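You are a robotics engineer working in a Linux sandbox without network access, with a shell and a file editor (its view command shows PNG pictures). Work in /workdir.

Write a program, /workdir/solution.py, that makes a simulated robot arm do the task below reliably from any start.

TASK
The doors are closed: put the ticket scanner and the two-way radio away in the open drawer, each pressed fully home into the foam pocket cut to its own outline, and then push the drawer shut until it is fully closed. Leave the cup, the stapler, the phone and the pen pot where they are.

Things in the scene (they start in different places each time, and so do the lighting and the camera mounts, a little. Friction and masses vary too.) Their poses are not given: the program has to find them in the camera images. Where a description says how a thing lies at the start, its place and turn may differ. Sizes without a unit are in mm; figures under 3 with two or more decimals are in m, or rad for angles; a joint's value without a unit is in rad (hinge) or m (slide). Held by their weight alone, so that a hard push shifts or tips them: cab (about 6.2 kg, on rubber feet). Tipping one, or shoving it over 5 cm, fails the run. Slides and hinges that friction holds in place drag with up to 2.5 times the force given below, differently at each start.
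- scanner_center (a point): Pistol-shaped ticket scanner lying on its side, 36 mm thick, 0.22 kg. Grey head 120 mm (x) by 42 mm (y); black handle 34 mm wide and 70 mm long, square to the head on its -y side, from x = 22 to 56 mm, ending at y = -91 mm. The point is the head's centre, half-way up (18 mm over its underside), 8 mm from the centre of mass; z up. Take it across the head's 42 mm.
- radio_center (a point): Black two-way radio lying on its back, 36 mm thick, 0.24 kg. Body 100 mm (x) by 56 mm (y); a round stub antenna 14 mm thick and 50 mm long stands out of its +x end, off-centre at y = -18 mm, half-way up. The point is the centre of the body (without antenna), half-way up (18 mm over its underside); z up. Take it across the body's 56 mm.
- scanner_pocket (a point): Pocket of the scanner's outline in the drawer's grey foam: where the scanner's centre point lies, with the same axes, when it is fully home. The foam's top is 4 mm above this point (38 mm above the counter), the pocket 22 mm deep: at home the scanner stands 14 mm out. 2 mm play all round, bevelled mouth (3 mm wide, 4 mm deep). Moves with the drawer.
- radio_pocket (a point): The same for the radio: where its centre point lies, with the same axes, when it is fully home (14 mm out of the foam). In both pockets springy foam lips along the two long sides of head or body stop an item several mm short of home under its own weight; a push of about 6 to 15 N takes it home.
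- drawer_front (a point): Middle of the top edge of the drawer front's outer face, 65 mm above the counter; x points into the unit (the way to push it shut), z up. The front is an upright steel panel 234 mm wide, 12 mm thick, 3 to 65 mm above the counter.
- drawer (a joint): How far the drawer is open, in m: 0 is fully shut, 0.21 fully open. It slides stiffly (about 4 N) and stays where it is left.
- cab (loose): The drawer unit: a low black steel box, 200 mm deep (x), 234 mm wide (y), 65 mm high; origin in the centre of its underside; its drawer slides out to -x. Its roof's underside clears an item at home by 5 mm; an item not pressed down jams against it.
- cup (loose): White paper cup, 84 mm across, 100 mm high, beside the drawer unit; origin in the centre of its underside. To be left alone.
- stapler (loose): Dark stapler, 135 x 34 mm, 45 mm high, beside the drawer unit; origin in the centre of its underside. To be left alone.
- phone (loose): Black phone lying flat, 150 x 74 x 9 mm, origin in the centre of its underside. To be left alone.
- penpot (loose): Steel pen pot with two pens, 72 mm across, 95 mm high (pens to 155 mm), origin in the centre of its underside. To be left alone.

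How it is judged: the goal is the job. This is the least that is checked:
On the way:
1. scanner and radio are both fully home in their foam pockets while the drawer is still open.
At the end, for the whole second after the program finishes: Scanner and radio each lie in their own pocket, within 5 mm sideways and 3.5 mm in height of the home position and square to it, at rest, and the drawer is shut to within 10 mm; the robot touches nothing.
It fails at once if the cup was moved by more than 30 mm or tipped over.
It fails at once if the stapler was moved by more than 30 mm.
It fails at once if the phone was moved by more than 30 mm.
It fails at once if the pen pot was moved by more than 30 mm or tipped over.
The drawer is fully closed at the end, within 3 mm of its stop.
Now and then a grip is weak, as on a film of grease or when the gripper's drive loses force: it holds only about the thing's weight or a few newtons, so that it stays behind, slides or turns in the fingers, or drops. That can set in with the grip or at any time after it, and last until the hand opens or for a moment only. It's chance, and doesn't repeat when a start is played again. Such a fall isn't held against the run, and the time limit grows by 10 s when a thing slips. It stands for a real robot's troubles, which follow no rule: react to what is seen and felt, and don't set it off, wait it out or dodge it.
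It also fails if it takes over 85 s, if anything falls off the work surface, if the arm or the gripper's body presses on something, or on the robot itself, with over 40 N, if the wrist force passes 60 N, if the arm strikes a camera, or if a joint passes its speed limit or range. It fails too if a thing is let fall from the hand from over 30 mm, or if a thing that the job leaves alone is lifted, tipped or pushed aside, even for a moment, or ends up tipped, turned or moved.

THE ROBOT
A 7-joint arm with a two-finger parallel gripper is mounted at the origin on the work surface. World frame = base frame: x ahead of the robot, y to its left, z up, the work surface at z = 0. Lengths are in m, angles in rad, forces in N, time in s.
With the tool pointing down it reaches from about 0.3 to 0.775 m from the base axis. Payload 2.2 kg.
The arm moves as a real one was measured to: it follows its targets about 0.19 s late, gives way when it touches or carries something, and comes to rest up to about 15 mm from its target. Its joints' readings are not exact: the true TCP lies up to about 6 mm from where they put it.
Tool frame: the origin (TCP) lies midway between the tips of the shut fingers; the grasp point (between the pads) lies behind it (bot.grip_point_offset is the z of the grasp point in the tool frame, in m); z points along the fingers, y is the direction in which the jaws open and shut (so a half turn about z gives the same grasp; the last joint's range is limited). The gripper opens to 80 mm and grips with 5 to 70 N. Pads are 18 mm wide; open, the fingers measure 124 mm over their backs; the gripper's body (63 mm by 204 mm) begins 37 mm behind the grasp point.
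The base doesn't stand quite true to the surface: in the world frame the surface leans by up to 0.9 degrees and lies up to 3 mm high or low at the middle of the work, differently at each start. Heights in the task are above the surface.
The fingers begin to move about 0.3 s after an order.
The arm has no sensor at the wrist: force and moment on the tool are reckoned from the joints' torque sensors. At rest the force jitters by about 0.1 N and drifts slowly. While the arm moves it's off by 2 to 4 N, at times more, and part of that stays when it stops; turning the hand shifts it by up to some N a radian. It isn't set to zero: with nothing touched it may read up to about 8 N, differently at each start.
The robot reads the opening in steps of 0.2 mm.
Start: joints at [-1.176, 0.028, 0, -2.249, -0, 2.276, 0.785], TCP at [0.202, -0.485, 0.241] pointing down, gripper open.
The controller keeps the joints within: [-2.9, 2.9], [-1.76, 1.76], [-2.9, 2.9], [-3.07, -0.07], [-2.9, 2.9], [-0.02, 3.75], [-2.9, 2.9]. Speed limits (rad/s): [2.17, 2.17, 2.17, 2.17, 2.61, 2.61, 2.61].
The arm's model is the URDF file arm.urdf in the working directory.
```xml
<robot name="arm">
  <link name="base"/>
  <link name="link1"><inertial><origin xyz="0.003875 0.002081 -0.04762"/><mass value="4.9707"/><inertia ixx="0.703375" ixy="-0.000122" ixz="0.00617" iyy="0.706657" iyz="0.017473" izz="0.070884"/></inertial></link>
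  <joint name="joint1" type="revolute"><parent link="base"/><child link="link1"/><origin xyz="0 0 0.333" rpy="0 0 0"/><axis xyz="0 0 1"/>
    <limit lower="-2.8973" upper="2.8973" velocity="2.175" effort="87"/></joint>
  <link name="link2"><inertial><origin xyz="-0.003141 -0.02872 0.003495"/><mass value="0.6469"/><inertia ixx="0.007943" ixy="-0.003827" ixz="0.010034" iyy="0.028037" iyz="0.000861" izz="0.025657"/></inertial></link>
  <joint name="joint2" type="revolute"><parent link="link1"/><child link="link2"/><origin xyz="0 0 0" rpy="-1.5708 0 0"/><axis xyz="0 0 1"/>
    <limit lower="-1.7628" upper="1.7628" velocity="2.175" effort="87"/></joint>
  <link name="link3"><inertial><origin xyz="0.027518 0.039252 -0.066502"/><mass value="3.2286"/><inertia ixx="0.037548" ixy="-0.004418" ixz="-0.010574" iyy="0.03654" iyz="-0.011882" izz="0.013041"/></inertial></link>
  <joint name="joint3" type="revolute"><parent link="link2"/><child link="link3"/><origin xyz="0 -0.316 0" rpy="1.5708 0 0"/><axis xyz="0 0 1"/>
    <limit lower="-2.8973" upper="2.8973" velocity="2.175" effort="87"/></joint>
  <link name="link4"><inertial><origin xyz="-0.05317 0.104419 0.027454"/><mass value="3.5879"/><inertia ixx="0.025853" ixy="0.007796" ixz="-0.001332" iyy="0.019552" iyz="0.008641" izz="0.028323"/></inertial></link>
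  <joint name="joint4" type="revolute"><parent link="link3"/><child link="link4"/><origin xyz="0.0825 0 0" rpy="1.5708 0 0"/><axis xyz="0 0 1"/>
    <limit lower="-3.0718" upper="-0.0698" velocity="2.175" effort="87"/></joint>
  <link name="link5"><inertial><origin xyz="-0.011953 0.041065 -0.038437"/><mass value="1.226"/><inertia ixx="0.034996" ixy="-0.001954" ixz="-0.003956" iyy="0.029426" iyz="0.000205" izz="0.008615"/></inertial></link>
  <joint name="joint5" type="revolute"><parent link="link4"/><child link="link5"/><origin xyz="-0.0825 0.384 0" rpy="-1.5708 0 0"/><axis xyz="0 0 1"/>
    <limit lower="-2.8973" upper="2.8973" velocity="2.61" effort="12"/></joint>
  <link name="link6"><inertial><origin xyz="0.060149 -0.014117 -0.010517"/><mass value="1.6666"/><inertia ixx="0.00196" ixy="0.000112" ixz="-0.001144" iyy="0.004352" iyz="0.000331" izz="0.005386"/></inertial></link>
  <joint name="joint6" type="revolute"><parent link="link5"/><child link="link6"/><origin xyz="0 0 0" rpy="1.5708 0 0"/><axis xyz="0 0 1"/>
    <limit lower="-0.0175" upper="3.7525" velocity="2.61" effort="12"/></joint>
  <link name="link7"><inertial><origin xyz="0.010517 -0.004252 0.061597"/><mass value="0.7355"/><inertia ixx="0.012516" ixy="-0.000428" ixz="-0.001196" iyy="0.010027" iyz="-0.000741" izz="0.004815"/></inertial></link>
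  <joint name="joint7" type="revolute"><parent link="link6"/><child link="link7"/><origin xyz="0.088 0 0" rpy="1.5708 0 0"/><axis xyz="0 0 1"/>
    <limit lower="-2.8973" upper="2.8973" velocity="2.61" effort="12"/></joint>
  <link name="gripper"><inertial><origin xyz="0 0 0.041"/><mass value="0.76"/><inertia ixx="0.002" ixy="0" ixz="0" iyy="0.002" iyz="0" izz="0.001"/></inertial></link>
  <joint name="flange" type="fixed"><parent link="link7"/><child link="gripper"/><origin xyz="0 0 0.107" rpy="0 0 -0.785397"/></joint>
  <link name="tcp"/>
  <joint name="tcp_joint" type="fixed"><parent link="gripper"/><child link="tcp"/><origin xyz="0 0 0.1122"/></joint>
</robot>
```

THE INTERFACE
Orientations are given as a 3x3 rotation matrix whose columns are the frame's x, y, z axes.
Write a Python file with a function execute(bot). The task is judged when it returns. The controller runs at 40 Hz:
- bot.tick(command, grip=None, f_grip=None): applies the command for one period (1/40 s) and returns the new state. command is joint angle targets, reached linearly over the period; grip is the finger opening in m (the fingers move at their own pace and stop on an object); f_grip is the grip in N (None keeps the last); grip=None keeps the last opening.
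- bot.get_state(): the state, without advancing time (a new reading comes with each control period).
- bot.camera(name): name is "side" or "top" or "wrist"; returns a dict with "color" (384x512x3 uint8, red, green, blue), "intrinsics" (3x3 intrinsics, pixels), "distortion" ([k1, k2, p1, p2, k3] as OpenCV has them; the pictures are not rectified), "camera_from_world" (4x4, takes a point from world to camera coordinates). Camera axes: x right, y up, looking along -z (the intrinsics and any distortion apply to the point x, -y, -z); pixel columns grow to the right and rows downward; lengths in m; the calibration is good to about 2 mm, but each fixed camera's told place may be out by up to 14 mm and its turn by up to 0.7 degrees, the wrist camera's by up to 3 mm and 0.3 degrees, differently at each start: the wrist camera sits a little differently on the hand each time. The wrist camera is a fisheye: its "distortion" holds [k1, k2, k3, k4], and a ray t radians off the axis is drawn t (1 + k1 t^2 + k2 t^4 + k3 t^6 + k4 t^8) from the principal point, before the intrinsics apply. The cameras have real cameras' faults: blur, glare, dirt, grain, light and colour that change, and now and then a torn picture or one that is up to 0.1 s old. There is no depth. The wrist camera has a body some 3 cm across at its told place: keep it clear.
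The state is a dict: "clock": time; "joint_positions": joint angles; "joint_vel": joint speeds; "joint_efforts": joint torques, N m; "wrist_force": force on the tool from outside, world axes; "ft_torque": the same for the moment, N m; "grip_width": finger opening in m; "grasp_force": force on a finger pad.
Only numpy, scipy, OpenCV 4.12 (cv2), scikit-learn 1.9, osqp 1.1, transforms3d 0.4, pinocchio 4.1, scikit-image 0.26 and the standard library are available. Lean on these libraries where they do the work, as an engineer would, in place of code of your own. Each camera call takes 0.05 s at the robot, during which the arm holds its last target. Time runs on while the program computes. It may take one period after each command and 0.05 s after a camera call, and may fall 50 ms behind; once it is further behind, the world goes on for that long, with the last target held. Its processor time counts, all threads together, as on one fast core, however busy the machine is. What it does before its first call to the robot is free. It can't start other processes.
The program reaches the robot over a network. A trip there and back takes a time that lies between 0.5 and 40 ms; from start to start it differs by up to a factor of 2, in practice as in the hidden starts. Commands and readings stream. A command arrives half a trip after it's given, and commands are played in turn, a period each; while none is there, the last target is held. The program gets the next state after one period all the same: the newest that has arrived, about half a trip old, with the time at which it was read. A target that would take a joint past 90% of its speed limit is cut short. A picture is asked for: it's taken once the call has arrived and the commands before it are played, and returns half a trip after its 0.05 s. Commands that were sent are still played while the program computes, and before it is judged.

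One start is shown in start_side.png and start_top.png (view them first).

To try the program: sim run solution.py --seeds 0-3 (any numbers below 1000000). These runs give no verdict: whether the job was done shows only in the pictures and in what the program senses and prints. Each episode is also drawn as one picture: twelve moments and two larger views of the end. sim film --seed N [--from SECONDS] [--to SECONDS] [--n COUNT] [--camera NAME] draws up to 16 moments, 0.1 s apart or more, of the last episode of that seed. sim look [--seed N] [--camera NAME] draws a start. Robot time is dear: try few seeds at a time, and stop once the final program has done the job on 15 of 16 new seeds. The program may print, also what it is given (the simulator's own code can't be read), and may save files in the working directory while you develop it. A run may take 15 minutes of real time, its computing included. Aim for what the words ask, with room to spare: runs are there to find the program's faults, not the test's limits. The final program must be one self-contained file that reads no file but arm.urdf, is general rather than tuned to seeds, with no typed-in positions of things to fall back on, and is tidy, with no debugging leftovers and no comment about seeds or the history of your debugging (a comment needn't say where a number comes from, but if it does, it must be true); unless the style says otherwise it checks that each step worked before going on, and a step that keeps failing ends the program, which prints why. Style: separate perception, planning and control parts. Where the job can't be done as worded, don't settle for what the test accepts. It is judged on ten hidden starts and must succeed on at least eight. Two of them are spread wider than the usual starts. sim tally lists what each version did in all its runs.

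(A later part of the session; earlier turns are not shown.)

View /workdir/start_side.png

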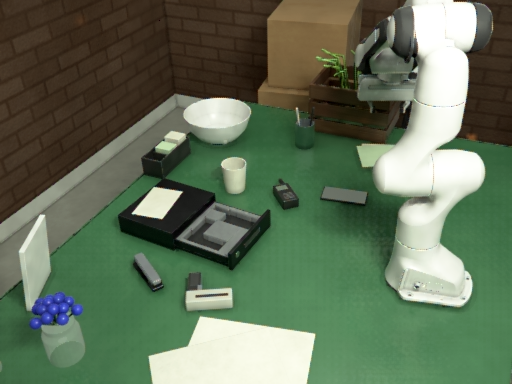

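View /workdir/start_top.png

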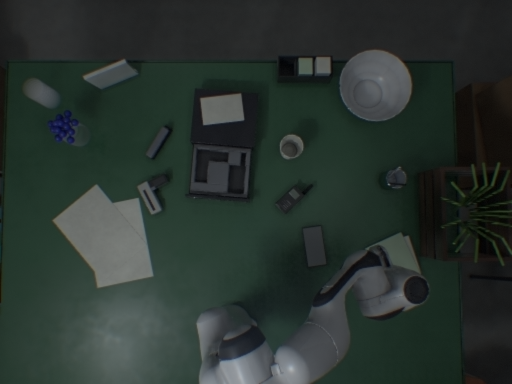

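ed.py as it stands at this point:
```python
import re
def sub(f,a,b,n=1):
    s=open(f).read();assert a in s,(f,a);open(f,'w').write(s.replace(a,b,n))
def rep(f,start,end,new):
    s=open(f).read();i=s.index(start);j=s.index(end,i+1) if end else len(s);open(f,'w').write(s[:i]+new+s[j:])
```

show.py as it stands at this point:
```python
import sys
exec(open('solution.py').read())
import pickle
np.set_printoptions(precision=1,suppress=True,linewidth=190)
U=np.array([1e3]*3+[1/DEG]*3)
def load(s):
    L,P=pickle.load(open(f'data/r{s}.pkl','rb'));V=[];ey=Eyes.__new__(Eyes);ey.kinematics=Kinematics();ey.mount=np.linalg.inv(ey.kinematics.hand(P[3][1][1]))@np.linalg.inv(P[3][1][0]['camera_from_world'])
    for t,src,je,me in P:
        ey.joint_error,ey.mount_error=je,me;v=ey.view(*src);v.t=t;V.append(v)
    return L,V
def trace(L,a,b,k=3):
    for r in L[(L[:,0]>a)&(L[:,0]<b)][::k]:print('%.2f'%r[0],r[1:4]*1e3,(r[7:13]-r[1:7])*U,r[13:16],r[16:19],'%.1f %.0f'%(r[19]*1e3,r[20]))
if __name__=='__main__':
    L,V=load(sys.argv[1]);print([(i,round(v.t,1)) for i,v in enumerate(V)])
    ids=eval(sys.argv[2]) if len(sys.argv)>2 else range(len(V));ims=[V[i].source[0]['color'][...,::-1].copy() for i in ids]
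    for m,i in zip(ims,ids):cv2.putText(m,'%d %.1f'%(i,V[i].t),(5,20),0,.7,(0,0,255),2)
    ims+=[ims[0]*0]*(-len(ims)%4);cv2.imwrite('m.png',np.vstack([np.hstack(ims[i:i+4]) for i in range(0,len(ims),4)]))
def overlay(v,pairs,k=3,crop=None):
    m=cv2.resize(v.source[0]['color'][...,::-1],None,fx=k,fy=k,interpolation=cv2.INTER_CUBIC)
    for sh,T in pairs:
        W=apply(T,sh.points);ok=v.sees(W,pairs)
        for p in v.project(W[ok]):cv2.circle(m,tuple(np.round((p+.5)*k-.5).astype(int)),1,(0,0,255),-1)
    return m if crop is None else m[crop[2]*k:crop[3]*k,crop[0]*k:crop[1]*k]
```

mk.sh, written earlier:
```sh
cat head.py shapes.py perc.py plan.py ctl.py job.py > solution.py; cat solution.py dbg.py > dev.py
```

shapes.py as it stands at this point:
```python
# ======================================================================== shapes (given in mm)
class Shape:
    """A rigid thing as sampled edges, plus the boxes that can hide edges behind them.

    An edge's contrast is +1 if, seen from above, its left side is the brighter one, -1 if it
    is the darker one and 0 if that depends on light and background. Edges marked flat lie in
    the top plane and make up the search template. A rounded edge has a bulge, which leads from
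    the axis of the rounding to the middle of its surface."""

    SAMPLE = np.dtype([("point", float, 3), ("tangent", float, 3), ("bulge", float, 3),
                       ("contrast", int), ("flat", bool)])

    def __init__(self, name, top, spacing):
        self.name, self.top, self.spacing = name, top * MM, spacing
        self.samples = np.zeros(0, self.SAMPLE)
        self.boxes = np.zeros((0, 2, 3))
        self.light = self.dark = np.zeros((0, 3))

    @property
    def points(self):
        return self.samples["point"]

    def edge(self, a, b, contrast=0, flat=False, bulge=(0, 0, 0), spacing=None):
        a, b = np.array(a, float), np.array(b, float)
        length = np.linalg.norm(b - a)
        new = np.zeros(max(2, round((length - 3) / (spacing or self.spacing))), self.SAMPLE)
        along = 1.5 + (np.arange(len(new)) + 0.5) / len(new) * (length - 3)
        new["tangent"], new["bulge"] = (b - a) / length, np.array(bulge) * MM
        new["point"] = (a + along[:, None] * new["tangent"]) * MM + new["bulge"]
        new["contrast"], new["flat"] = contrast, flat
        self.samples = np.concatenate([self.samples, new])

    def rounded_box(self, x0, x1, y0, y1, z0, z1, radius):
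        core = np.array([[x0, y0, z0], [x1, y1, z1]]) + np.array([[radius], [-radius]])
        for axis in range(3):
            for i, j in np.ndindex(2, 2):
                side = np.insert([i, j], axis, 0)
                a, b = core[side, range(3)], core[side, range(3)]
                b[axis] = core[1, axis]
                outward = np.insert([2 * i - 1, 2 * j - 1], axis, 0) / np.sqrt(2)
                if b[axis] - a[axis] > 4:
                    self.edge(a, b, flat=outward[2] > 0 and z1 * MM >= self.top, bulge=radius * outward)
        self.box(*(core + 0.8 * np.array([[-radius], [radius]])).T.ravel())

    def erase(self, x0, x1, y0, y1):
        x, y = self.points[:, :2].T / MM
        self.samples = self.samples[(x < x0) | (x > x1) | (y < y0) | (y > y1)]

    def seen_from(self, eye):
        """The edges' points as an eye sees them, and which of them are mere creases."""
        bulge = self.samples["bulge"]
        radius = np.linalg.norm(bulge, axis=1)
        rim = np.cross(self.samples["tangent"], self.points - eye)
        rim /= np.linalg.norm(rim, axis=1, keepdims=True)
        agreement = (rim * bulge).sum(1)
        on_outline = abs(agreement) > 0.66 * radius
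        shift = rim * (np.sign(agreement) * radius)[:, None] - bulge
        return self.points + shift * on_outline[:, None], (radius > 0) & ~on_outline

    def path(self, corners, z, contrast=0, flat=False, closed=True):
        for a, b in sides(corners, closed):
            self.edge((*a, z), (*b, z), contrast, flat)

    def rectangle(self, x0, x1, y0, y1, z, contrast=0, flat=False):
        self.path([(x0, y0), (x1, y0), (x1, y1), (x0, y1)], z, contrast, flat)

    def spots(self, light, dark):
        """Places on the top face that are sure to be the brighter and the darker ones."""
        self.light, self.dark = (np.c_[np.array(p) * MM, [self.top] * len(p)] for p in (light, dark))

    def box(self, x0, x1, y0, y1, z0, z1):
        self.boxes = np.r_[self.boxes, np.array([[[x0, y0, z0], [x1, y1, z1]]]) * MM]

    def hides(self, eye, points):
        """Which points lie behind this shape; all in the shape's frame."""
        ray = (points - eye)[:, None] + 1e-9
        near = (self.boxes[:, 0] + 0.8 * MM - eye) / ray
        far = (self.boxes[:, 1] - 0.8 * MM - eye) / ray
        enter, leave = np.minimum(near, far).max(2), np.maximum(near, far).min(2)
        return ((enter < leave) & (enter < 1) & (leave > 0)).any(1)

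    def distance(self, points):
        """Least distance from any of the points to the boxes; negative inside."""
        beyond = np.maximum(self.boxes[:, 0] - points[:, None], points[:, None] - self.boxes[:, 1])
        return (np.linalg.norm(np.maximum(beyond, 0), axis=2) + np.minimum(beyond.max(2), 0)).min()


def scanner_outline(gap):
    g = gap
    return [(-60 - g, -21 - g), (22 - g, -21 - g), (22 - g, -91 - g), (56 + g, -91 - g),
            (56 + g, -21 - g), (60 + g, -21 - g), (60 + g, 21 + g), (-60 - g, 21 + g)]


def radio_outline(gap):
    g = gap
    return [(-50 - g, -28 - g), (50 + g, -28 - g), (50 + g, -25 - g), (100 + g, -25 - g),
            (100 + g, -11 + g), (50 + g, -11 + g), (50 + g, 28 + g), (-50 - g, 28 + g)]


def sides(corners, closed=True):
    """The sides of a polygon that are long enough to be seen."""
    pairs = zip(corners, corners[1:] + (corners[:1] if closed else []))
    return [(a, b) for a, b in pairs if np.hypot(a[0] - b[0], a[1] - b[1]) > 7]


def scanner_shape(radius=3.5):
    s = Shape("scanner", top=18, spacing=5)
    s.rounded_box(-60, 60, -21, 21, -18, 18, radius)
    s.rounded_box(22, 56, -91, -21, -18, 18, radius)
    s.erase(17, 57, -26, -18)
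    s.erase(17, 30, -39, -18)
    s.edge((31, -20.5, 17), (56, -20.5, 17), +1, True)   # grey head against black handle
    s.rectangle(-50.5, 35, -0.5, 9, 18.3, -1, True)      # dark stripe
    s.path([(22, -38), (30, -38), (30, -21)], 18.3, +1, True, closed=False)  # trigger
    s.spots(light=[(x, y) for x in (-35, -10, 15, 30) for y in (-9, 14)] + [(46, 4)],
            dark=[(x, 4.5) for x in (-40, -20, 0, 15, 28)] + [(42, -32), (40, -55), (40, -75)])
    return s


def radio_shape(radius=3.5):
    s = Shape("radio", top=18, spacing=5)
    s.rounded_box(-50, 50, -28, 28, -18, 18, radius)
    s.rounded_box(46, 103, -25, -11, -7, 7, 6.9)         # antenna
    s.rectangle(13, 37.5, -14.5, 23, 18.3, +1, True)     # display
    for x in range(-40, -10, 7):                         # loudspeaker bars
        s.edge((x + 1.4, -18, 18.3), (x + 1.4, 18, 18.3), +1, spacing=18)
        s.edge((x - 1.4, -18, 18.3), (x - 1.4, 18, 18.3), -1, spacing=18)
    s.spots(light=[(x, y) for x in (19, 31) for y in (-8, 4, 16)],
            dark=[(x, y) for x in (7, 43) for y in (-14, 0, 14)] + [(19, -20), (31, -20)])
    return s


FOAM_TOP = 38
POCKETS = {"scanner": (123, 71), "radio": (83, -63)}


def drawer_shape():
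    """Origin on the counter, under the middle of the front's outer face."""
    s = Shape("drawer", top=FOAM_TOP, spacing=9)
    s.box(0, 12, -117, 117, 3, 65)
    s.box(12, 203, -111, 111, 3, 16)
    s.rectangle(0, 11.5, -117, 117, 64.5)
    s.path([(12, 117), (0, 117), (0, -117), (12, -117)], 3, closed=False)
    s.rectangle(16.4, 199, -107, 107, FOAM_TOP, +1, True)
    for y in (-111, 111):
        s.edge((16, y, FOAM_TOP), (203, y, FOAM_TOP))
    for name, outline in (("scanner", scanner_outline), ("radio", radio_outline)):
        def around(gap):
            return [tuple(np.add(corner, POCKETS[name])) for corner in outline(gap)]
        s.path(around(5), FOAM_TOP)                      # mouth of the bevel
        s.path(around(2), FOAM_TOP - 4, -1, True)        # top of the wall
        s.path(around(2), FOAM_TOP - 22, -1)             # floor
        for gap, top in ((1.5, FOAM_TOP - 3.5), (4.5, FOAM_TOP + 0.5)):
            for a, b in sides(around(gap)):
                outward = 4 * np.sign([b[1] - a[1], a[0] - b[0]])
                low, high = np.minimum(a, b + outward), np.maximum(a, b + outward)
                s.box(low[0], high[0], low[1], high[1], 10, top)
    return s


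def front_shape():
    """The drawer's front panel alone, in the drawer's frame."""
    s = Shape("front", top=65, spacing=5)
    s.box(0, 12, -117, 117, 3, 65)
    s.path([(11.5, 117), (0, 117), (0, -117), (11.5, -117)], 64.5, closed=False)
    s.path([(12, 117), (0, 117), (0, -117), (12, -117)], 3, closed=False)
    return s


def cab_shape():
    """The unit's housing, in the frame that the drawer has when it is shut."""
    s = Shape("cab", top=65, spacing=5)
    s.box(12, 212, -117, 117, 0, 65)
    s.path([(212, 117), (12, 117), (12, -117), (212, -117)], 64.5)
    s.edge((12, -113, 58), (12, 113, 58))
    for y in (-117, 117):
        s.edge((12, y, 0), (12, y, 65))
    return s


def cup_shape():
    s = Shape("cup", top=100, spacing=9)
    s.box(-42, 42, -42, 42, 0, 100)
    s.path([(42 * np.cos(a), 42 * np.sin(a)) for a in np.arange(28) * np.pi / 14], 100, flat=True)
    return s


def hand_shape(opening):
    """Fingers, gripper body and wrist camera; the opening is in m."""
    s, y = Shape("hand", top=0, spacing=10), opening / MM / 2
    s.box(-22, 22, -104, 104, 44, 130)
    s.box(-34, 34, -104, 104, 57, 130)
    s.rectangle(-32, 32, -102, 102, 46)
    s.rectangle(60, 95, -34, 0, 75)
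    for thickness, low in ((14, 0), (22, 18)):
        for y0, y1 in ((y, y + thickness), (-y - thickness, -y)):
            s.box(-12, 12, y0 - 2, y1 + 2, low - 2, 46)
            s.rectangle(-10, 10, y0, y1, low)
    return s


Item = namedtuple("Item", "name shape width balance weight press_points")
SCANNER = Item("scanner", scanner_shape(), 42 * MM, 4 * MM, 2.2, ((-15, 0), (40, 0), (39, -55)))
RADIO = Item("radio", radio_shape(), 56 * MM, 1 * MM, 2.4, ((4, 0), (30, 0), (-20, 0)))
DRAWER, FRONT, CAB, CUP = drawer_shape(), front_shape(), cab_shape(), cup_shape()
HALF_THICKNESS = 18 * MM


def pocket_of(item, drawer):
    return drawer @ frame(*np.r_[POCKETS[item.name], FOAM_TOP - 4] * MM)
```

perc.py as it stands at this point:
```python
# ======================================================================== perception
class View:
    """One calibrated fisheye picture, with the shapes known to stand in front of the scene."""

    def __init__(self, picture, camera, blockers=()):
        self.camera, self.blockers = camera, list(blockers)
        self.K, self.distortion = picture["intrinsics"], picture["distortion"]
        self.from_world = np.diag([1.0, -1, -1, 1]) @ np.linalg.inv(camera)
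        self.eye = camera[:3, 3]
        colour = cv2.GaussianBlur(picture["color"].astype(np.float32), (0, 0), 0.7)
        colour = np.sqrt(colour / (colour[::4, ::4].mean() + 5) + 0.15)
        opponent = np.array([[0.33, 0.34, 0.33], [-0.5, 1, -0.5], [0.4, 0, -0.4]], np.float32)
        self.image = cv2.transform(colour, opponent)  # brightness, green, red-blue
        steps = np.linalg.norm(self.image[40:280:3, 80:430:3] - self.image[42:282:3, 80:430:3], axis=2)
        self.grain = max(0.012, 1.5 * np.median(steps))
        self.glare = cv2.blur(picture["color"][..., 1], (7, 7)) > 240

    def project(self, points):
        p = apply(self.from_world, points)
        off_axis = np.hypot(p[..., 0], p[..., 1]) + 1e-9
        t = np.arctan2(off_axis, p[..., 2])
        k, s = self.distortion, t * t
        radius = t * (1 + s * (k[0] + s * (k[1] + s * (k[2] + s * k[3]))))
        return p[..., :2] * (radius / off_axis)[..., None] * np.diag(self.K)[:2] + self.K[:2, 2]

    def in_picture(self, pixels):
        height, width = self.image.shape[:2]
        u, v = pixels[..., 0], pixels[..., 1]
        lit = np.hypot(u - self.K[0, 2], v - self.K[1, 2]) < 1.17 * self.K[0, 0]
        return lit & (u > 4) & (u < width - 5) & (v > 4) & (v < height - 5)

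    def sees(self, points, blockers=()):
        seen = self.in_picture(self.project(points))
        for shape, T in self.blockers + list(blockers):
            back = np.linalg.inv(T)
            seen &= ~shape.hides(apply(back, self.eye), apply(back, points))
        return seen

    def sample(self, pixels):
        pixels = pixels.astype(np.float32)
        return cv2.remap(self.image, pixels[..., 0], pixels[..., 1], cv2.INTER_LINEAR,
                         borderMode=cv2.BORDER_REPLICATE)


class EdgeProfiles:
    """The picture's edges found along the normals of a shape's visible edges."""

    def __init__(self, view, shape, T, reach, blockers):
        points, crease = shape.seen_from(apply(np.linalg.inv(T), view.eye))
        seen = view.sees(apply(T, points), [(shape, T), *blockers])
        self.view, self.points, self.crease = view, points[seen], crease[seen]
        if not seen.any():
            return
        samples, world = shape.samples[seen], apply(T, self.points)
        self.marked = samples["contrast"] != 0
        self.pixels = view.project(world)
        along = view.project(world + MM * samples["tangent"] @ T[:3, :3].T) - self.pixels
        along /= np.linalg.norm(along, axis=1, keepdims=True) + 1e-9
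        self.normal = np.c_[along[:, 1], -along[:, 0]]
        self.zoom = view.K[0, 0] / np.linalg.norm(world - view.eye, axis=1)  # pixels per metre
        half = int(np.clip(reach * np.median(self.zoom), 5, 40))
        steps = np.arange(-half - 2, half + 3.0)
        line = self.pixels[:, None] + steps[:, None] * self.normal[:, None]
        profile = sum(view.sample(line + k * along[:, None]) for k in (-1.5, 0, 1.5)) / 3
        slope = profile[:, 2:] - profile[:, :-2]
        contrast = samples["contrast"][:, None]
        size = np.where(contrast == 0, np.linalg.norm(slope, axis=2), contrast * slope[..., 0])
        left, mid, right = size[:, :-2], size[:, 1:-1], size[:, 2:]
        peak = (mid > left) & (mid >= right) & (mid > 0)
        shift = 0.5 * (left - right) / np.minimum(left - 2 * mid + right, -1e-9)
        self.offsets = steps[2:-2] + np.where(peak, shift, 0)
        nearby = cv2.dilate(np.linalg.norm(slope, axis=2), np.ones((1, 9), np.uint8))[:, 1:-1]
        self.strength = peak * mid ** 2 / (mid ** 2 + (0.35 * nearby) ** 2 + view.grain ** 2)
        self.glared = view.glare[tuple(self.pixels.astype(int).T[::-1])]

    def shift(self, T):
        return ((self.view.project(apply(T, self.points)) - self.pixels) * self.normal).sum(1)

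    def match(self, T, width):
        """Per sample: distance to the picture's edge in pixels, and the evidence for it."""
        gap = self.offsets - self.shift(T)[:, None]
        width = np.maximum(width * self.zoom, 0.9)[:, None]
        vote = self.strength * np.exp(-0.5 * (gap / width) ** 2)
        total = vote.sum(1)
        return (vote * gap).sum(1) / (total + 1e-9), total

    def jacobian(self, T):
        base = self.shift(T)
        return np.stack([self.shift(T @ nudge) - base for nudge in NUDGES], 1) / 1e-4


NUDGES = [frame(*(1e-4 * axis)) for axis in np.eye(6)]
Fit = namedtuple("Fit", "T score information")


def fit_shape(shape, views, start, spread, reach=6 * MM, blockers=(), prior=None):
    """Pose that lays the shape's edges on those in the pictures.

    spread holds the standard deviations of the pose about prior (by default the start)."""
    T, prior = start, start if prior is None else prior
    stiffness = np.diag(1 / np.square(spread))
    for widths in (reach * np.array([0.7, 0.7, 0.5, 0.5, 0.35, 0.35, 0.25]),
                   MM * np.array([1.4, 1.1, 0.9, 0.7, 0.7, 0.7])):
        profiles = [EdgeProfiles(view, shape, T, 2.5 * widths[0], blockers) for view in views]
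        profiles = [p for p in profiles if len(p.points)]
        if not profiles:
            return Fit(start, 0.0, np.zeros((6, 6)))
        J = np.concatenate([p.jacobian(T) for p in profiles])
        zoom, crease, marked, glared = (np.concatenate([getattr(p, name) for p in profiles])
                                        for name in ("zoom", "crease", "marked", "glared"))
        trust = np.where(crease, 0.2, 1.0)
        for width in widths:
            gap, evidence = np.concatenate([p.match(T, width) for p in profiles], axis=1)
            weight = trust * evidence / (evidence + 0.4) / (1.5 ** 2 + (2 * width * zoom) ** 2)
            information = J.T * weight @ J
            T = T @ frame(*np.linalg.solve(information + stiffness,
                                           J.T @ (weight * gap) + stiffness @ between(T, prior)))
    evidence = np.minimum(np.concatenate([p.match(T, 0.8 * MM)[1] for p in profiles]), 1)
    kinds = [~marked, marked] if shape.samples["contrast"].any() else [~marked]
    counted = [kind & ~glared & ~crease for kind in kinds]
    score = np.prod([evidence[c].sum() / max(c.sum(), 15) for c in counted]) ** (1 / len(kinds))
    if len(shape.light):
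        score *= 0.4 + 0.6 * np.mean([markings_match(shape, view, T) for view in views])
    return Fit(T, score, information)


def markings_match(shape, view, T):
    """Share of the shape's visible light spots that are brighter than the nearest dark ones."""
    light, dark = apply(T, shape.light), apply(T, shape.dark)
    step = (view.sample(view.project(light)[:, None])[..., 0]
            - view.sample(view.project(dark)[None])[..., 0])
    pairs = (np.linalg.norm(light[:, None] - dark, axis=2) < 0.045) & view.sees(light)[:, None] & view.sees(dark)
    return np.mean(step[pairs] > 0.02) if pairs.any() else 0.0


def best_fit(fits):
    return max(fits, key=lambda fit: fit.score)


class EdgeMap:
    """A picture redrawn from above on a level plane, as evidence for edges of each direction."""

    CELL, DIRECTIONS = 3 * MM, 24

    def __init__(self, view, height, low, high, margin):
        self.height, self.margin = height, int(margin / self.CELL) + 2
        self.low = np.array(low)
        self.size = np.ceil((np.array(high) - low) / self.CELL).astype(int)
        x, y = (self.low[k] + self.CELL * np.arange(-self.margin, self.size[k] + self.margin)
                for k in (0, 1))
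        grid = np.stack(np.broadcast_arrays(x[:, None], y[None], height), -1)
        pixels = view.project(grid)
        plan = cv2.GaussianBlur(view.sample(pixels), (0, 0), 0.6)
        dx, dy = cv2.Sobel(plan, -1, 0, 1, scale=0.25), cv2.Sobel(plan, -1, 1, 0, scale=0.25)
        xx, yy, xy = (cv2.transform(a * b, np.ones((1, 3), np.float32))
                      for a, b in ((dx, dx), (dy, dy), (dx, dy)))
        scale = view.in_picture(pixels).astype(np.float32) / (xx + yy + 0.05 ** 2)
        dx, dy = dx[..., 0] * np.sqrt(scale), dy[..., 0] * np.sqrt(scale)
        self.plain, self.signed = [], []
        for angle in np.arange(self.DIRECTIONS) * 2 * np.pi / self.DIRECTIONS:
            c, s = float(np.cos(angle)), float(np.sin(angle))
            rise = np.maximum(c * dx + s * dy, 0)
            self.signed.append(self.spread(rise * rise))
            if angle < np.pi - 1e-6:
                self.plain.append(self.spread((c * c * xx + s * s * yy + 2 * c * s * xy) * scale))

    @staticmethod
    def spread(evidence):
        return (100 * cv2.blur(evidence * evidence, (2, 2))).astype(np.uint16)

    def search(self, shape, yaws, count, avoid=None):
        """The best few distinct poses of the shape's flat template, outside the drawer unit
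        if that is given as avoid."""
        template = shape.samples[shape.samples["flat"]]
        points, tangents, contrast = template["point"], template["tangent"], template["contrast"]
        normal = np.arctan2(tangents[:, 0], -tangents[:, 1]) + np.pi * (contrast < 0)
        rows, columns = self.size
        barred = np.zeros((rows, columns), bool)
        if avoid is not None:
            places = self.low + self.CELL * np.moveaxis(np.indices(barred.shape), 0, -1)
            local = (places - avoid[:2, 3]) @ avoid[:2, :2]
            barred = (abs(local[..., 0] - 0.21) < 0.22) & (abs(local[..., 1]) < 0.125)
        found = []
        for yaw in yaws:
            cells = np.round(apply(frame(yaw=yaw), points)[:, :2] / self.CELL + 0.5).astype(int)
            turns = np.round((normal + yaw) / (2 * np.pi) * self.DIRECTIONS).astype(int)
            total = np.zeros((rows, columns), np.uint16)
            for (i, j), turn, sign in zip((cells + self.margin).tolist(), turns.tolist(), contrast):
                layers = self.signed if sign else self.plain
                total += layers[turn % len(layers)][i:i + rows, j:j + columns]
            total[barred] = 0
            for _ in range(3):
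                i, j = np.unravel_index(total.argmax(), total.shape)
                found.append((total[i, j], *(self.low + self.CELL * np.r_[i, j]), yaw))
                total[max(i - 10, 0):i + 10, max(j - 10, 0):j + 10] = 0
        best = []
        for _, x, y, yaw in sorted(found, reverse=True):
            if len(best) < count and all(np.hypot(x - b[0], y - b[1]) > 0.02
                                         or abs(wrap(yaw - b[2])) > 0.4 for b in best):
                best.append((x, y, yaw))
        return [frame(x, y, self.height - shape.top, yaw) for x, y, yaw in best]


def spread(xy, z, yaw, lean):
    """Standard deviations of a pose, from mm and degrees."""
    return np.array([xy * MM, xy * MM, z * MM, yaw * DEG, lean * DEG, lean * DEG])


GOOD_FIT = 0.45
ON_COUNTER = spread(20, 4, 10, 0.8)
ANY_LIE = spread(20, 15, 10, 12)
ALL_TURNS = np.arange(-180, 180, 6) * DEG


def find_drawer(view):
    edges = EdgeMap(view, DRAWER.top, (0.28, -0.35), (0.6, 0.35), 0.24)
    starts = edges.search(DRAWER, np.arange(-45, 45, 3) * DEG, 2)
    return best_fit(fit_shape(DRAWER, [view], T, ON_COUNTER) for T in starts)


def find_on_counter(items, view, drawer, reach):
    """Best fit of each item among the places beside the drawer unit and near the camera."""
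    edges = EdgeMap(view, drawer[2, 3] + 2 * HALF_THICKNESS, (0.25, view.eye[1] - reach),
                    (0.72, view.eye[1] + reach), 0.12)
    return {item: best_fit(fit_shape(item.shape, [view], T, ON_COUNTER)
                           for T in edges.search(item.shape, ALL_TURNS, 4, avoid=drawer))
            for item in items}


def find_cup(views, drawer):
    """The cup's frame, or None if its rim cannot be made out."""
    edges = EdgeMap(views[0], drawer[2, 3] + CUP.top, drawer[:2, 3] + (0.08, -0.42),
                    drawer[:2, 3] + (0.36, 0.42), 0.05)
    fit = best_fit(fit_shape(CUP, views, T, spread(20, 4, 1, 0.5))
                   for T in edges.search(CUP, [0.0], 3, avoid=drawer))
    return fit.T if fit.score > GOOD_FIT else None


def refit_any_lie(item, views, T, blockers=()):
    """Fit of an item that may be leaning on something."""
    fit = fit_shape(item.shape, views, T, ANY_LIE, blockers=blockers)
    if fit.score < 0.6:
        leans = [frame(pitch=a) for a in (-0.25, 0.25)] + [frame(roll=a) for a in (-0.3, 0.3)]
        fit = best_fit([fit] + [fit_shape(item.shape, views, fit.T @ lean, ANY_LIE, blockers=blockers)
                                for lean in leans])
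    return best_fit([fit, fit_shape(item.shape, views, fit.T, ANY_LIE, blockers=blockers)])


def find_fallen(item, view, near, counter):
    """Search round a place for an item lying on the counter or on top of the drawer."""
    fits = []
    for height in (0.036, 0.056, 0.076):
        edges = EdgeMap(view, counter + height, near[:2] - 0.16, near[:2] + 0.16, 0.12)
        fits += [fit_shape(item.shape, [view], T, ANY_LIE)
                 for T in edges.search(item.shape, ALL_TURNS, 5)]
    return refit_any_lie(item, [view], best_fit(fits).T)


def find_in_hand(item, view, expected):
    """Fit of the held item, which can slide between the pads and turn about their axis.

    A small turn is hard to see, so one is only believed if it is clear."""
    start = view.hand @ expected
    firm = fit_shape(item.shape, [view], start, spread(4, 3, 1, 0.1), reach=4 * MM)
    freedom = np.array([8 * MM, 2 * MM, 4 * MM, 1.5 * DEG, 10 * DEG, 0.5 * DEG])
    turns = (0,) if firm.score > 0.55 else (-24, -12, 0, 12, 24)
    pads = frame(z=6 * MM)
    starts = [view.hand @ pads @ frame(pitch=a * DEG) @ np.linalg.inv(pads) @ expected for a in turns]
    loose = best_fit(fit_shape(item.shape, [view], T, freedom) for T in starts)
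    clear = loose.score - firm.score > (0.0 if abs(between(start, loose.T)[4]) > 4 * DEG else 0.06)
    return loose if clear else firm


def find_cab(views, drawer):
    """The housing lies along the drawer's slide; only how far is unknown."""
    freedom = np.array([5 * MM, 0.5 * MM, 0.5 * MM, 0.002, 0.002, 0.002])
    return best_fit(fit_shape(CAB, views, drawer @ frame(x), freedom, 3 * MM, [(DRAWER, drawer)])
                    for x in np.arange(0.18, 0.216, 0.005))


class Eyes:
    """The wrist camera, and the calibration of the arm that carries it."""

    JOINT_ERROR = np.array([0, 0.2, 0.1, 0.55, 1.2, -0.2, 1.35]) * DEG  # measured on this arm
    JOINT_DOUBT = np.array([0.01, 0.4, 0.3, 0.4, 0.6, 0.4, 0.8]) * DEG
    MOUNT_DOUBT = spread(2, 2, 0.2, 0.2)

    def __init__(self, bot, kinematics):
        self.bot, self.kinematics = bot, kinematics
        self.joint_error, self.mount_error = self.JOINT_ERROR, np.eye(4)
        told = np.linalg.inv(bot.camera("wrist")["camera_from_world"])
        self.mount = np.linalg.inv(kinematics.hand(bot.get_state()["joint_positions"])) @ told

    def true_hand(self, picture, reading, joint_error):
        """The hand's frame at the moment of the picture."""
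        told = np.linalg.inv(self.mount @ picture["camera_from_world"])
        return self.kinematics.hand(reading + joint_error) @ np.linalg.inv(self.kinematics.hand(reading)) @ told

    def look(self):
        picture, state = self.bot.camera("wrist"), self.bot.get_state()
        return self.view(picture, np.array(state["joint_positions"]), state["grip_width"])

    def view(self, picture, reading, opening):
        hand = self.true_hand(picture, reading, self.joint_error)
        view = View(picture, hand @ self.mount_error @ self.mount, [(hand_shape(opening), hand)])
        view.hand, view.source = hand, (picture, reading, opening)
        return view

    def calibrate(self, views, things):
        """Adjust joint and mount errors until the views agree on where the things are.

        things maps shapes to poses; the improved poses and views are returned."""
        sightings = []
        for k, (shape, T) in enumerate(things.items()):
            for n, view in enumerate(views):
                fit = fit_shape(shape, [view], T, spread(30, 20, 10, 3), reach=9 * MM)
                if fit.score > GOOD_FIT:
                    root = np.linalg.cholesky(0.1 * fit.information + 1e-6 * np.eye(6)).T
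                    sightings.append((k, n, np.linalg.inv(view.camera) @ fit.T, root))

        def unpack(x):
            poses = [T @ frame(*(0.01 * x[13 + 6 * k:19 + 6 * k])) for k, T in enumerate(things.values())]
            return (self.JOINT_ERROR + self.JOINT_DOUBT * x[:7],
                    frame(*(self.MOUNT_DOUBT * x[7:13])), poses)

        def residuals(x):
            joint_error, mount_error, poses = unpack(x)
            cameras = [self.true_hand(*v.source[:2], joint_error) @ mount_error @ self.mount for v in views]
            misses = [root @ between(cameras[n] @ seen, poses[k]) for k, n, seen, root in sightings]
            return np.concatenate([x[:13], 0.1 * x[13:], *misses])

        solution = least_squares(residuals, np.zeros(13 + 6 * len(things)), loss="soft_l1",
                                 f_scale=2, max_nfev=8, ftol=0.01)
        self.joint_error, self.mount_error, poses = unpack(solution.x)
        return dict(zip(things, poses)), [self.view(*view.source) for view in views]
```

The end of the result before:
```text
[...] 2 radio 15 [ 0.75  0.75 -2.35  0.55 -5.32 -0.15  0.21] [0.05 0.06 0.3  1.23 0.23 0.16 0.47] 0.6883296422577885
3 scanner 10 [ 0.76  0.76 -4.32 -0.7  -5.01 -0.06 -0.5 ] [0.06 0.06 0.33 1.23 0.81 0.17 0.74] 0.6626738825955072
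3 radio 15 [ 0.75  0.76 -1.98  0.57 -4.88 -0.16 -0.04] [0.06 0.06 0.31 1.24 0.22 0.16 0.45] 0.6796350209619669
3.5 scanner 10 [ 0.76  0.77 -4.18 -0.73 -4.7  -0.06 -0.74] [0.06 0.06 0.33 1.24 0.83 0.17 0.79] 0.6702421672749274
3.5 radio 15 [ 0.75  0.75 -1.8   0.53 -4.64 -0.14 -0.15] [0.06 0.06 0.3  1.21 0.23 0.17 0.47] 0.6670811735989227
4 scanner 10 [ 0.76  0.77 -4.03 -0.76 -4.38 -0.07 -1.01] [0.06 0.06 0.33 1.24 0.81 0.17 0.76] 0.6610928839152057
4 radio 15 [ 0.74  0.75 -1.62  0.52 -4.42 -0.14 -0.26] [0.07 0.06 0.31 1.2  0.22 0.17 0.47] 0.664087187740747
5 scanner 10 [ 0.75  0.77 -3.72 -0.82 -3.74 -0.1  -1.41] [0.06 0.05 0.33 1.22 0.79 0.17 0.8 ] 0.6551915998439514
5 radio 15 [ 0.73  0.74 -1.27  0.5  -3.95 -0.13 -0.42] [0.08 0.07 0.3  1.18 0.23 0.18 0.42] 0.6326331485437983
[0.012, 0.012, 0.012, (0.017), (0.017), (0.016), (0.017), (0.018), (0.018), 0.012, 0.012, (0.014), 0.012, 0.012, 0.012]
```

```bash
cd /workdir; python3 - <<'E'
from ed import *
sub('shapes.py','def scanner_shape(radius=3.5)','def scanner_shape()');sub('shapes.py','def radio_shape(radius=3.5)','def radio_shape()')
sub('shapes.py','-18, 18, radius)','-18, 18, 3)',9)
sub('perc.py','> 4 * DEG else 0.06','> 2.5 * DEG else 0.06')
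E
sh mk.sh; cat > t8.py <<'E'
from show import *
import time
np.set_printoptions(precision=1)
for s in sys.argv[1:]:
    L,V=load(s);d=find_drawer(V[0]);print(s,'drawer',round(d.score,2),[round(fit_shape(DRAWER,[V[0]],T,ON_COUNTER).score,2) for T in EdgeMap(V[0], DRAWER.top, (0.28, -0.35), (0.6, 0.35), 0.24).search(DRAWER, np.arange(-45, 45, 3) * DEG, 3)])
    print('  cup',find_cup(V[:3],d.T) is not None)
    for v in V[1:3]:
        e=EdgeMap(v,.037,(0.25, v.eye[1] - .25),(0.72, v.eye[1] + .25), 0.12)
        for it in SCANNER,RADIO:print('  ',it.name,[round(fit_shape(it.shape,[v],T,ON_COUNTER).score,2) for T in e.search(it.shape, ALL_TURNS, 4, avoid=d.T)],end='')
        print()
    for v in V[3:]:
        if v.hand[2,3]<.1:continue
        for it in SCANNER,RADIO:
            f=find_fallen(it,v,v.eye,0);print('    %.1f'%v.t,it.name,round(f.score,2),between(d.T,f.T)*U,end='')
        print()
E
python3 t8.py 0 0a 1 5 21 9 | sed 's/np.float..//g'
```

```text
0 drawer 0.54 [(0.54), (0.33), (0.35)]
  cup True
   scanner [(0.16), (0.13), (0.16), (0.02)]   radio [(0.78), (0.22), (0.17), (0.38)]
   scanner [(0.58), (0.06), (0.26), (0.2)]   radio [(0.19), (0.1), (0.29), (0.27)]
    6.2 scanner 0.8 [ 42.6 259.   23.6   4.7  -1.5   2.3]    6.2 radio 0.39 [ 68.  254.3  18.3   4.4 -10.5   1.4]
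    7.7 scanner 0.6 [ 18.  -18.4  33.8 -87.2  -3.1   2.1]    7.7 radio 0.31 [115.   24.1  64.3  90.1   9.9 -10.7]
    11.9 scanner 0.75 [ 42.5 257.2  22.1   4.7   1.   -0.4]    11.9 radio 0.36 [  74.4   96.4   40.5 -178.5    0.6   23.1]
    14.7 scanner 0.4 [ -33.3  293.3    1.4 -176.1    3.4  -11.1]    14.7 radio 0.32 [123.  106.1  48.4   1.   -1.6  -3.3]
    23.4 scanner 0.53 [ 184.8 -238.5   47.   141.8    7.   -22.8]    23.4 radio 0.8 [  44.2 -248.1   17.    36.7    2.1    0.5]
    26.2 scanner 0.48 [ 81.8 -52.7  23.6 178.7   0.3 -14.2]    26.2 radio 0.39 [  15.  -243.5   28.2  -49.9   -7.1   -0. ]
    34.4 scanner 0.53 [ 79.1 -29.4  19.4 179.4  -3.   -2.5]    34.4 radio 0.73 [ 84.5 -61.5  36.3   0.4  -0.4   3.4]
    34.4 scanner 0.53 [  73.5  -30.6   16.4 -178.8    5.6   -0.4]    34.4 radio 0.74 [ 85.4 -61.1  37.6   0.9  -1.7   3.2]
    34.7 scanner 0.55 [  74.1  -30.7   14.7 -179.3    2.7   -1.5]    34.7 radio 0.73 [ 85.6 -61.   37.9   1.   -1.9   3.1]
    34.7 scanner 0.5 [  74.7  -30.8   11.6 -179.8   -1.9   -3.3]    34.7 radio 0.74 [ 85.2 -61.1  37.3   0.8  -1.4   3.3]
    48.5 scanner 0.34 [ 222.9 -156.8   59.5  140.    -1.7   -0.2]    48.5 radio 0.28 [ 217.4 -180.7   55.1  145.7    6.5  -10.5]
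0a drawer 0.54 [(0.54), (0.35), (0.37)]
  cup True
   scanner [(0.16), (0.13), (0.15), (0.19)]   radio [(0.78), (0.23), (0.17), (0.38)]
   scanner [(0.59), (0.07), (0.25), (0.21)]   radio [(0.19), (0.07), (0.27), (0.28)]
    6.3 scanner 0.8 [ 42.4 259.   23.1   4.6  -1.4   2.5]    6.3 radio 0.41 [ 66.9 254.2  19.    4.2  -8.5   1.1]
    7.8 scanner 0.57 [ 17.6 -14.2  33.3 -86.   -4.3   1.8]    7.8 radio 0.34 [115.9  24.   61.1  91.2  10.2   8.2]
    12.8 scanner 0.77 [ 42.7 258.7  21.1   4.1  -0.9   5.4]    12.8 radio 0.33 [ 81.4 109.4  48.  177.1  -4.6  17.7]
    15.7 scanner 0.33 [154.3 143.3  53.9   1.6   0.3  -5.5]    15.7 radio 0.42 [ -10.8  192.4  -13.8 -173.7   19.8    3.4]
    30.3 scanner 0.73 [127.8  68.8  35.6   0.1   1.2  -2.6]    30.3 radio 0.38 [156.9  67.1  17.5  -2.3 -14.9 -10.2]
    31.3 scanner 0.67 [129.1  69.1  35.7   0.6   3.4  -0.8]    31.3 radio 0.29 [178.8  27.2 -12.2  86.1  24.5  -7.6]
    34.1 scanner 0.4 [204.9 -35.1  60.4 -88.7  14.5  -1.7]    34.1 radio 0.37 [ 87.4  -9.9  54.4 -92.8  15.8 -12.1]
    47.6 scanner 0.41 [  69.3 -130.2   36.9  178.2    2.3   -8.2]    47.6 radio 0.8 [  44.1 -248.3   14.9   36.8    2.4   -0.8]
    50.5 scanner 0.45 [  89.3 -118.6   29.8 -178.6   -2.8  -21.6]    50.5 radio 0.31 [ 89.1 -78.1  38.9 179.1   3.5 -14.8]
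    61.5 scanner 0.64 [140.3  80.4  19.4   2.3   3.1   6.8]    61.5 radio 0.73 [ 95.9 -63.7  35.8  -1.1  -3.    9.5]
    62.5 scanner 0.55 [217.2  29.    6.  -90.   -0.8   8.2]    62.5 radio 0.71 [ 93.1 -62.2  35.1  -0.    2.9  14.7]
    65.3 scanner 0.54 [205.  -38.9  62.7 -91.6 -11.8   3.8]    65.3 radio 0.37 [180.9 -69.1  35.   88.1  -4.1 -14.5]
    75.9 scanner 0.64 [141.7  79.6  20.    3.9   6.2   6.2]    75.9 radio 0.7 [ 97.8 -63.4  31.5  -0.9   0.    9.3]
    76.9 scanner 0.68 [139.3  88.   18.5   0.4  -0.6  13.8]    76.9 radio 0.7 [ 94.9 -62.   31.9  -0.7   5.4  13.1]
    79.7 scanner 0.56 [219.   64.9  38.5  90.4  -6.7  -1.1]    79.7 radio 0.36 [165.9 -61.6  59.5   1.   20.4   1. ]
    92.8 scanner 0.45 [ 20.4  15.   15.2 -91.5   2.3  -5.1]    92.8 radio 0.78 [104.6 -61.5  34.2   0.5  -0.8   3. ]
    92.8 scanner 0.48 [208.9 -33.5  49.1 -89.    3.9  -0. ]    92.8 radio 0.78 [104.7 -61.5  34.2   0.5  -0.8   3. ]
    93.1 scanner 0.54 [ 14.8  18.1   9.6 -87.7  -1.6  -9.1]    93.1 radio 0.78 [104.6 -61.5  34.1   0.5  -0.8   3. ]
    93.1 scanner 0.52 [ 16.9  18.3  11.3 -89.5   0.8  -7. ]    93.1 radio 0.79 [104.6 -61.5  34.1   0.4  -0.8   3. ]
    94.0 scanner 0.75 [142.9  69.3  40.1   0.4   1.7   1.2]    94.0 radio 0.69 [100.5 -68.9  22.9  -1.5   4.6  -1.6]
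    101.6 scanner 0.5 [  96.1  -29.6   18.4 -177.7   11.4   -1.3]    101.6 radio 0.79 [105.6 -61.6  33.9   0.4  -0.6   3.2]
    101.6 scanner 0.54 [ 87.3 -30.5  10.6 179.5  -3.7  -3.6]    101.6 radio 0.79 [105.6 -61.6  33.9   0.4  -0.7   3.2]
    101.9 scanner 0.52 [ 89.6 -32.2   3.3 179.5  -5.3  -2.5]    101.9 radio 0.78 [105.6 -61.6  34.    0.4  -0.7   3.2]
    101.9 scanner 0.54 [ 19.9  19.   14.7 -88.7  -0.6  -6.7]    101.9 radio 0.78 [105.5 -61.6  34.    0.3  -0.6   3.2]
    102.8 scanner 0.73 [144.7  68.5  39.    0.5   2.2  -1.6]    102.8 radio 0.67 [ 99.9 -68.8  23.2  -3.1   7.4  -2.7]
1 drawer 0.53 [(0.53), (0.33), (0.33)]
  cup True
   scanner [(0.84), (0.38), (0.25), (0.43)]   radio [(0.19), (0.26), (0.17), (0.21)]
   scanner [(0.28), (0.31), (0.33), (0.29)]   radio [(0.72), (0.27), (0.19), (0.15)]
    6.1 scanner 0.57 [ 38.4 -16.2  56.5 -83.6  -5.9   6.4]    6.1 radio 0.37 [  74.4   77.    32.2 -180.    -6.1   -8. ]
    10.5 scanner 0.81 [ -16.5 -249.3   19.9    5.    -0.1    2.8]    10.5 radio 0.33 [   4.5 -254.5   29.2    5.8    4.4   12.7]
    13.2 scanner 0.4 [  72.4 -107.5   56.2 -168.1   -9.5    7. ]    13.2 radio 0.33 [ 105.3 -111.2   56.9   11.5    2.2    0.7]
    22.2 scanner 0.81 [122.8  69.2  36.6  -2.4   2.6   1.7]    22.2 radio 0.76 [  6.2 262.8  24.6 -17.3   2.   -2.5]
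    25.0 scanner 0.82 [123.2  72.6  40.6   1.3  -1.3   0.5]    25.0 radio 0.38 [ 101.4  102.3   61.1 -173.8    3.5   -5.5]
    25.2 scanner 0.83 [123.2  72.3  40.3   1.4  -1.4   0.7]    25.2 radio 0.41 [ 101.5   90.8   50.5 -179.2   -0.    -2.9]
    28.3 scanner 0.74 [117.3  84.3  56.6  -3.6   5.4   4.5]    28.3 radio 0.81 [  5.6 263.6  24.9 -17.5   4.2  -2.6]
    29.3 scanner 0.83 [122.6  70.3  37.9  -0.6   1.1   0.8]    29.3 radio 0.77 [  6.1 264.   24.4 -17.3   2.3  -2.5]
    32.1 scanner 0.83 [123.2  72.2  40.3   1.4  -1.3   0.5]    32.1 radio 0.39 [ 102.2   95.7   55.  -177.8    1.2   -4.5]
    32.3 scanner 0.82 [123.2  71.9  40.    1.3  -1.3   0.3]    32.3 radio 0.4 [ 102.5  102.5   61.  -175.5    1.2   -5.6]
    35.4 scanner 0.74 [117.6  83.4  55.3  -2.9   4.5   4.4]    35.4 radio 0.81 [  5.1 264.9  24.5 -17.5   4.5  -2.7]
    36.4 scanner 0.82 [121.8  70.9  38.6   2.1  -1.4   0.6]    36.4 radio 0.75 [  5.8 265.3  24.5 -17.2   2.2  -2.6]
    39.1 scanner 0.83 [123.1  71.9  40.    1.5  -1.5   0.4]    39.1 radio 0.41 [ 102.3  102.1   60.6 -175.2    1.9   -5.1]
    39.3 scanner 0.49 [ 99.5 111.6  60.4   1.   -0.8  -7.9]    39.3 radio 0.4 [ 101.7   88.7   48.3 -179.7   -0.    -2.2]
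    42.4 scanner 0.76 [117.9  82.2  53.5  -1.9   3.5   4.2]    42.4 radio 0.82 [  5.2 266.2  24.6 -17.3   4.7  -2.7]
    43.4 scanner 0.84 [122.7  68.6  36.5  -1.6   1.8   0.8]    43.4 radio 0.75 [  5.9 266.5  24.6 -17.2   2.1  -2.6]
    46.2 scanner 0.83 [123.1  71.1  39.3   2.   -1.8   0.4]    46.2 radio 0.38 [ 102.1  102.4   60.6 -173.2    4.8   -5.2]
    46.4 scanner 0.84 [123.2  71.   39.1   1.9  -1.7   0.4]    46.4 radio 0.42 [101.3  89.   48.3 179.7  -1.1  -2.1]
    49.5 scanner 0.75 [117.8  81.4  52.3  -1.4   2.5   4.2]    49.5 radio 0.8 [  5.3 267.4  24.7 -17.2   4.5  -2.6]
5 drawer 0.54 [(0.54), (0.33), (0.3)]
  cup True
   scanner [(0.26), (0.14), (0.03), (0.21)]   radio [(0.79), (0.13), (0.39), (0.29)]
   scanner [(0.62), (0.35), (0.44), (0.03)]   radio [(0.18), (0.14), (0.13), (0.19)]
    6.2 scanner 0.56 [ 29.7 -10.8  47.  -91.9   2.7   6.6]    6.2 radio 0.27 [ 82.3 -65.5  19.3  -0.6   6.5   3.1]
    10.6 scanner 0.57 [ -3.8 253.1  27.6 -46.5  -1.4   3.1]    10.6 radio 0.24 [  5.2 196.6  35.6  50.7  -2.3   2.7]
    13.4 scanner 0.5 [-20.2 328.6  16.  132.5   4.7 -11. ]    13.4 radio 0.38 [ -24.9  301.2   72.3 -135.7    1.9   -7.2]
    22.9 scanner 0.4 [  76.7 -102.6   -1.9  179.3   -0.   -10.8]    22.9 radio 0.78 [  32.1 -251.7   14.7   -6.     2.4   -3.3]
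    25.7 scanner 0.4 [  64.1 -102.9   -1.9  179.5    0.3  -12. ]    25.7 radio 0.35 [ 153.7 -123.6   56.6   90.5  -16.8   -1.7]
    33.6 scanner 0.66 [122.6  70.6  39.    2.3   2.3   0.2]    33.6 radio 0.79 [ 83.8 -60.7  37.3   0.2  -0.4   4.2]
    33.6 scanner 0.66 [122.6  70.6  39.    2.4   2.6   0.2]    33.6 radio 0.8 [ 83.9 -60.7  37.3   0.1  -0.4   4.3]
    33.6 scanner 0.66 [122.6  70.6  39.1   2.4   2.4   0.2]    33.6 radio 0.8 [ 83.8 -60.8  37.2   0.1  -0.3   4.2]
    40.0 scanner 0.42 [204.1  79.1  27.6  90.   -3.9  -4.6]    40.0 radio 0.34 [169.   44.4  53.   89.6   9.7  10.3]
21 drawer 0.56 [(0.56), (0.32), (0.35)]
  cup True
   scanner [(0.07), (0.12), (0.0), (0.32)]   radio [(0.72), (0.35), (0.38), (0.09)]
   scanner [(0.8), (0.04), (0.34), (0.29)]   radio [(0.21), (0.19), (0.2), (0.22)]
    6.4 scanner 0.55 [135.6  66.1  58.4   3.3   5.3   6.7]    6.4 radio 0.27 [  93.2   60.5   60.8 -178.    -2.3    3.2]
    10.8 scanner 0.77 [ 42.  254.   27.8  47.8  -0.1  -1.7]    10.8 radio 0.48 [ 81.2 130.5  65.3 177.2  -2.8 -38.3]
    13.6 scanner 0.46 [ -45.3  227.2   12.9 -132.2   -1.9  -22.7]    13.6 radio 0.31 [ -7.8 179.6  26.5  45.5 -12.3 -22.1]
    23.3 scanner 0.36 [  8.5 -84.6  27.9 -89.9  -3.   -3.1]    23.3 radio 0.76 [  26.8 -262.6   16.7   51.5    1.6   -3.7]
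    26.1 scanner 0.41 [ 28.3 -81.3  41.7  89.2  -3.5 -12.2]    26.1 radio 0.42 [ 60.5 -86.1  60.6  91.    0.9  -1.2]
    34.6 scanner 0.74 [123.   72.   40.    1.7   2.2   1.4]    34.6 radio 0.64 [ 79.3 -64.6  30.   -1.    4.2  -2.3]
    34.6 scanner 0.74 [123.   72.1  39.9   1.7   2.2   1.6]    34.6 radio 0.64 [ 79.3 -64.7  29.9  -1.1   4.2  -2.5]
    34.6 scanner 0.74 [123.   72.   39.9   1.6   2.1   1.5]    34.6 radio 0.63 [ 79.3 -64.6  30.   -0.8   4.1  -2.2]
    41.2 scanner 0.31 [218.3  75.7  37.2  91.6   1.8  -3. ]    41.2 radio 0.24 [313.4  34.   55.2 -74.9  -2.2  -5.2]
9 drawer 0.64 [(0.64), (0.64), (0.34)]
  cup True
   scanner [(0.85), (0.1), (0.34), (0.33)]   radio [(0.11), (0.12), (0.16), (0.15)]
   scanner [(0.01), (0.02), (0.06), (0.25)]   radio [(0.4), (0.15), (0.19), (0.19)]
    6.5 scanner 0.39 [145.9 113.   19.2  -5.8  11.  -13.5]    6.5 radio 0.8 [ 39.4 264.8  15.5 -51.7   3.7   0.6]
    8.0 scanner 0.36 [123.7  67.1  41.2  -1.4  -4.3  14. ]    8.0 radio 0.28 [ 90.3 -60.1  30.1 177.8  -4.    9.5]
    12.1 scanner 0.8 [  11.8 -253.5   22.4  -48.6   -0.4   -0.3]    12.1 radio 0.24 [  11.4 -266.    23.6  -50.4   -8.2  -12. ]
    14.9 scanner 0.41 [ -96.2 -406.4   35.   -75.     3.9   -1.7]    14.9 radio 0.3 [ -79.4 -235.6    1.1  -52.5    2.2   -2.9]
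    24.6 scanner 0.38 [25.  91.1 61.4 91.6  4.3  3.9]    24.6 radio 0.6 [ 39.1 267.3  18.1 -51.6   2.2   2.4]
    24.9 scanner 0.32 [ 22.4 102.2  65.7  89.4  -1.4  24. ]    24.9 radio 0.6 [ 39.1 267.4  17.8 -51.6   2.2   2.3]
    26.1 scanner 0.68 [124.4  84.1  52.1   4.1  -5.1   3.4]    26.1 radio 0.8 [ 39.9 264.3  17.9 -51.2   2.7  -1.4]
    27.4 scanner 0.44 [ 34.2 107.9  79.1  87.8  -5.9 -10.1]    27.4 radio 0.58 [ 40.6 266.6   9.1 -52.1  -5.8  -1.6]
    27.6 scanner 0.34 [ 25.9 103.8  62.6  90.3   1.2   2.2]    27.6 radio 0.62 [ 38.2 266.2  19.6 -50.6   2.1  -3.2]
    28.9 scanner 0.68 [124.4  83.9  51.7   4.2  -5.1   3.3]    28.9 radio 0.77 [ 39.8 264.3  17.8 -51.2   2.8  -1.6]
    30.2 scanner 0.48 [28.7 81.5 68.2 90.2  0.  -1.3]    30.2 radio 0.59 [ 39.4 267.8  14.6 -52.    1.1   0.4]
    30.4 scanner 0.32 [ 24.6 102.7  60.2  90.8   2.7   4.3]    30.4 radio 0.6 [ 39.3 267.3  16.5 -51.7   1.3   2. ]
    31.7 scanner 0.68 [122.7  79.5  45.8  -0.5   0.8   3.4]    31.7 radio 0.78 [ 39.9 264.3  18.1 -51.2   2.3  -1.4]
    33.0 scanner 0.35 [25.4 95.6 62.4 87.6 -6.1  3.8]    33.0 radio 0.59 [ 39.4 267.9  14.6 -52.1   1.3  -0.2]
    33.2 scanner 0.35 [ 26.4  86.2  38.2  92.2   7.4 -21.2]    33.2 radio 0.61 [ 39.1 267.1  18.5 -51.4   2.1   2.6]
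    34.5 scanner 0.69 [124.3  84.2  52.1   4.2  -5.3   3.6]    34.5 radio 0.78 [ 39.8 264.1  18.1 -51.2   2.1  -2. ]
```

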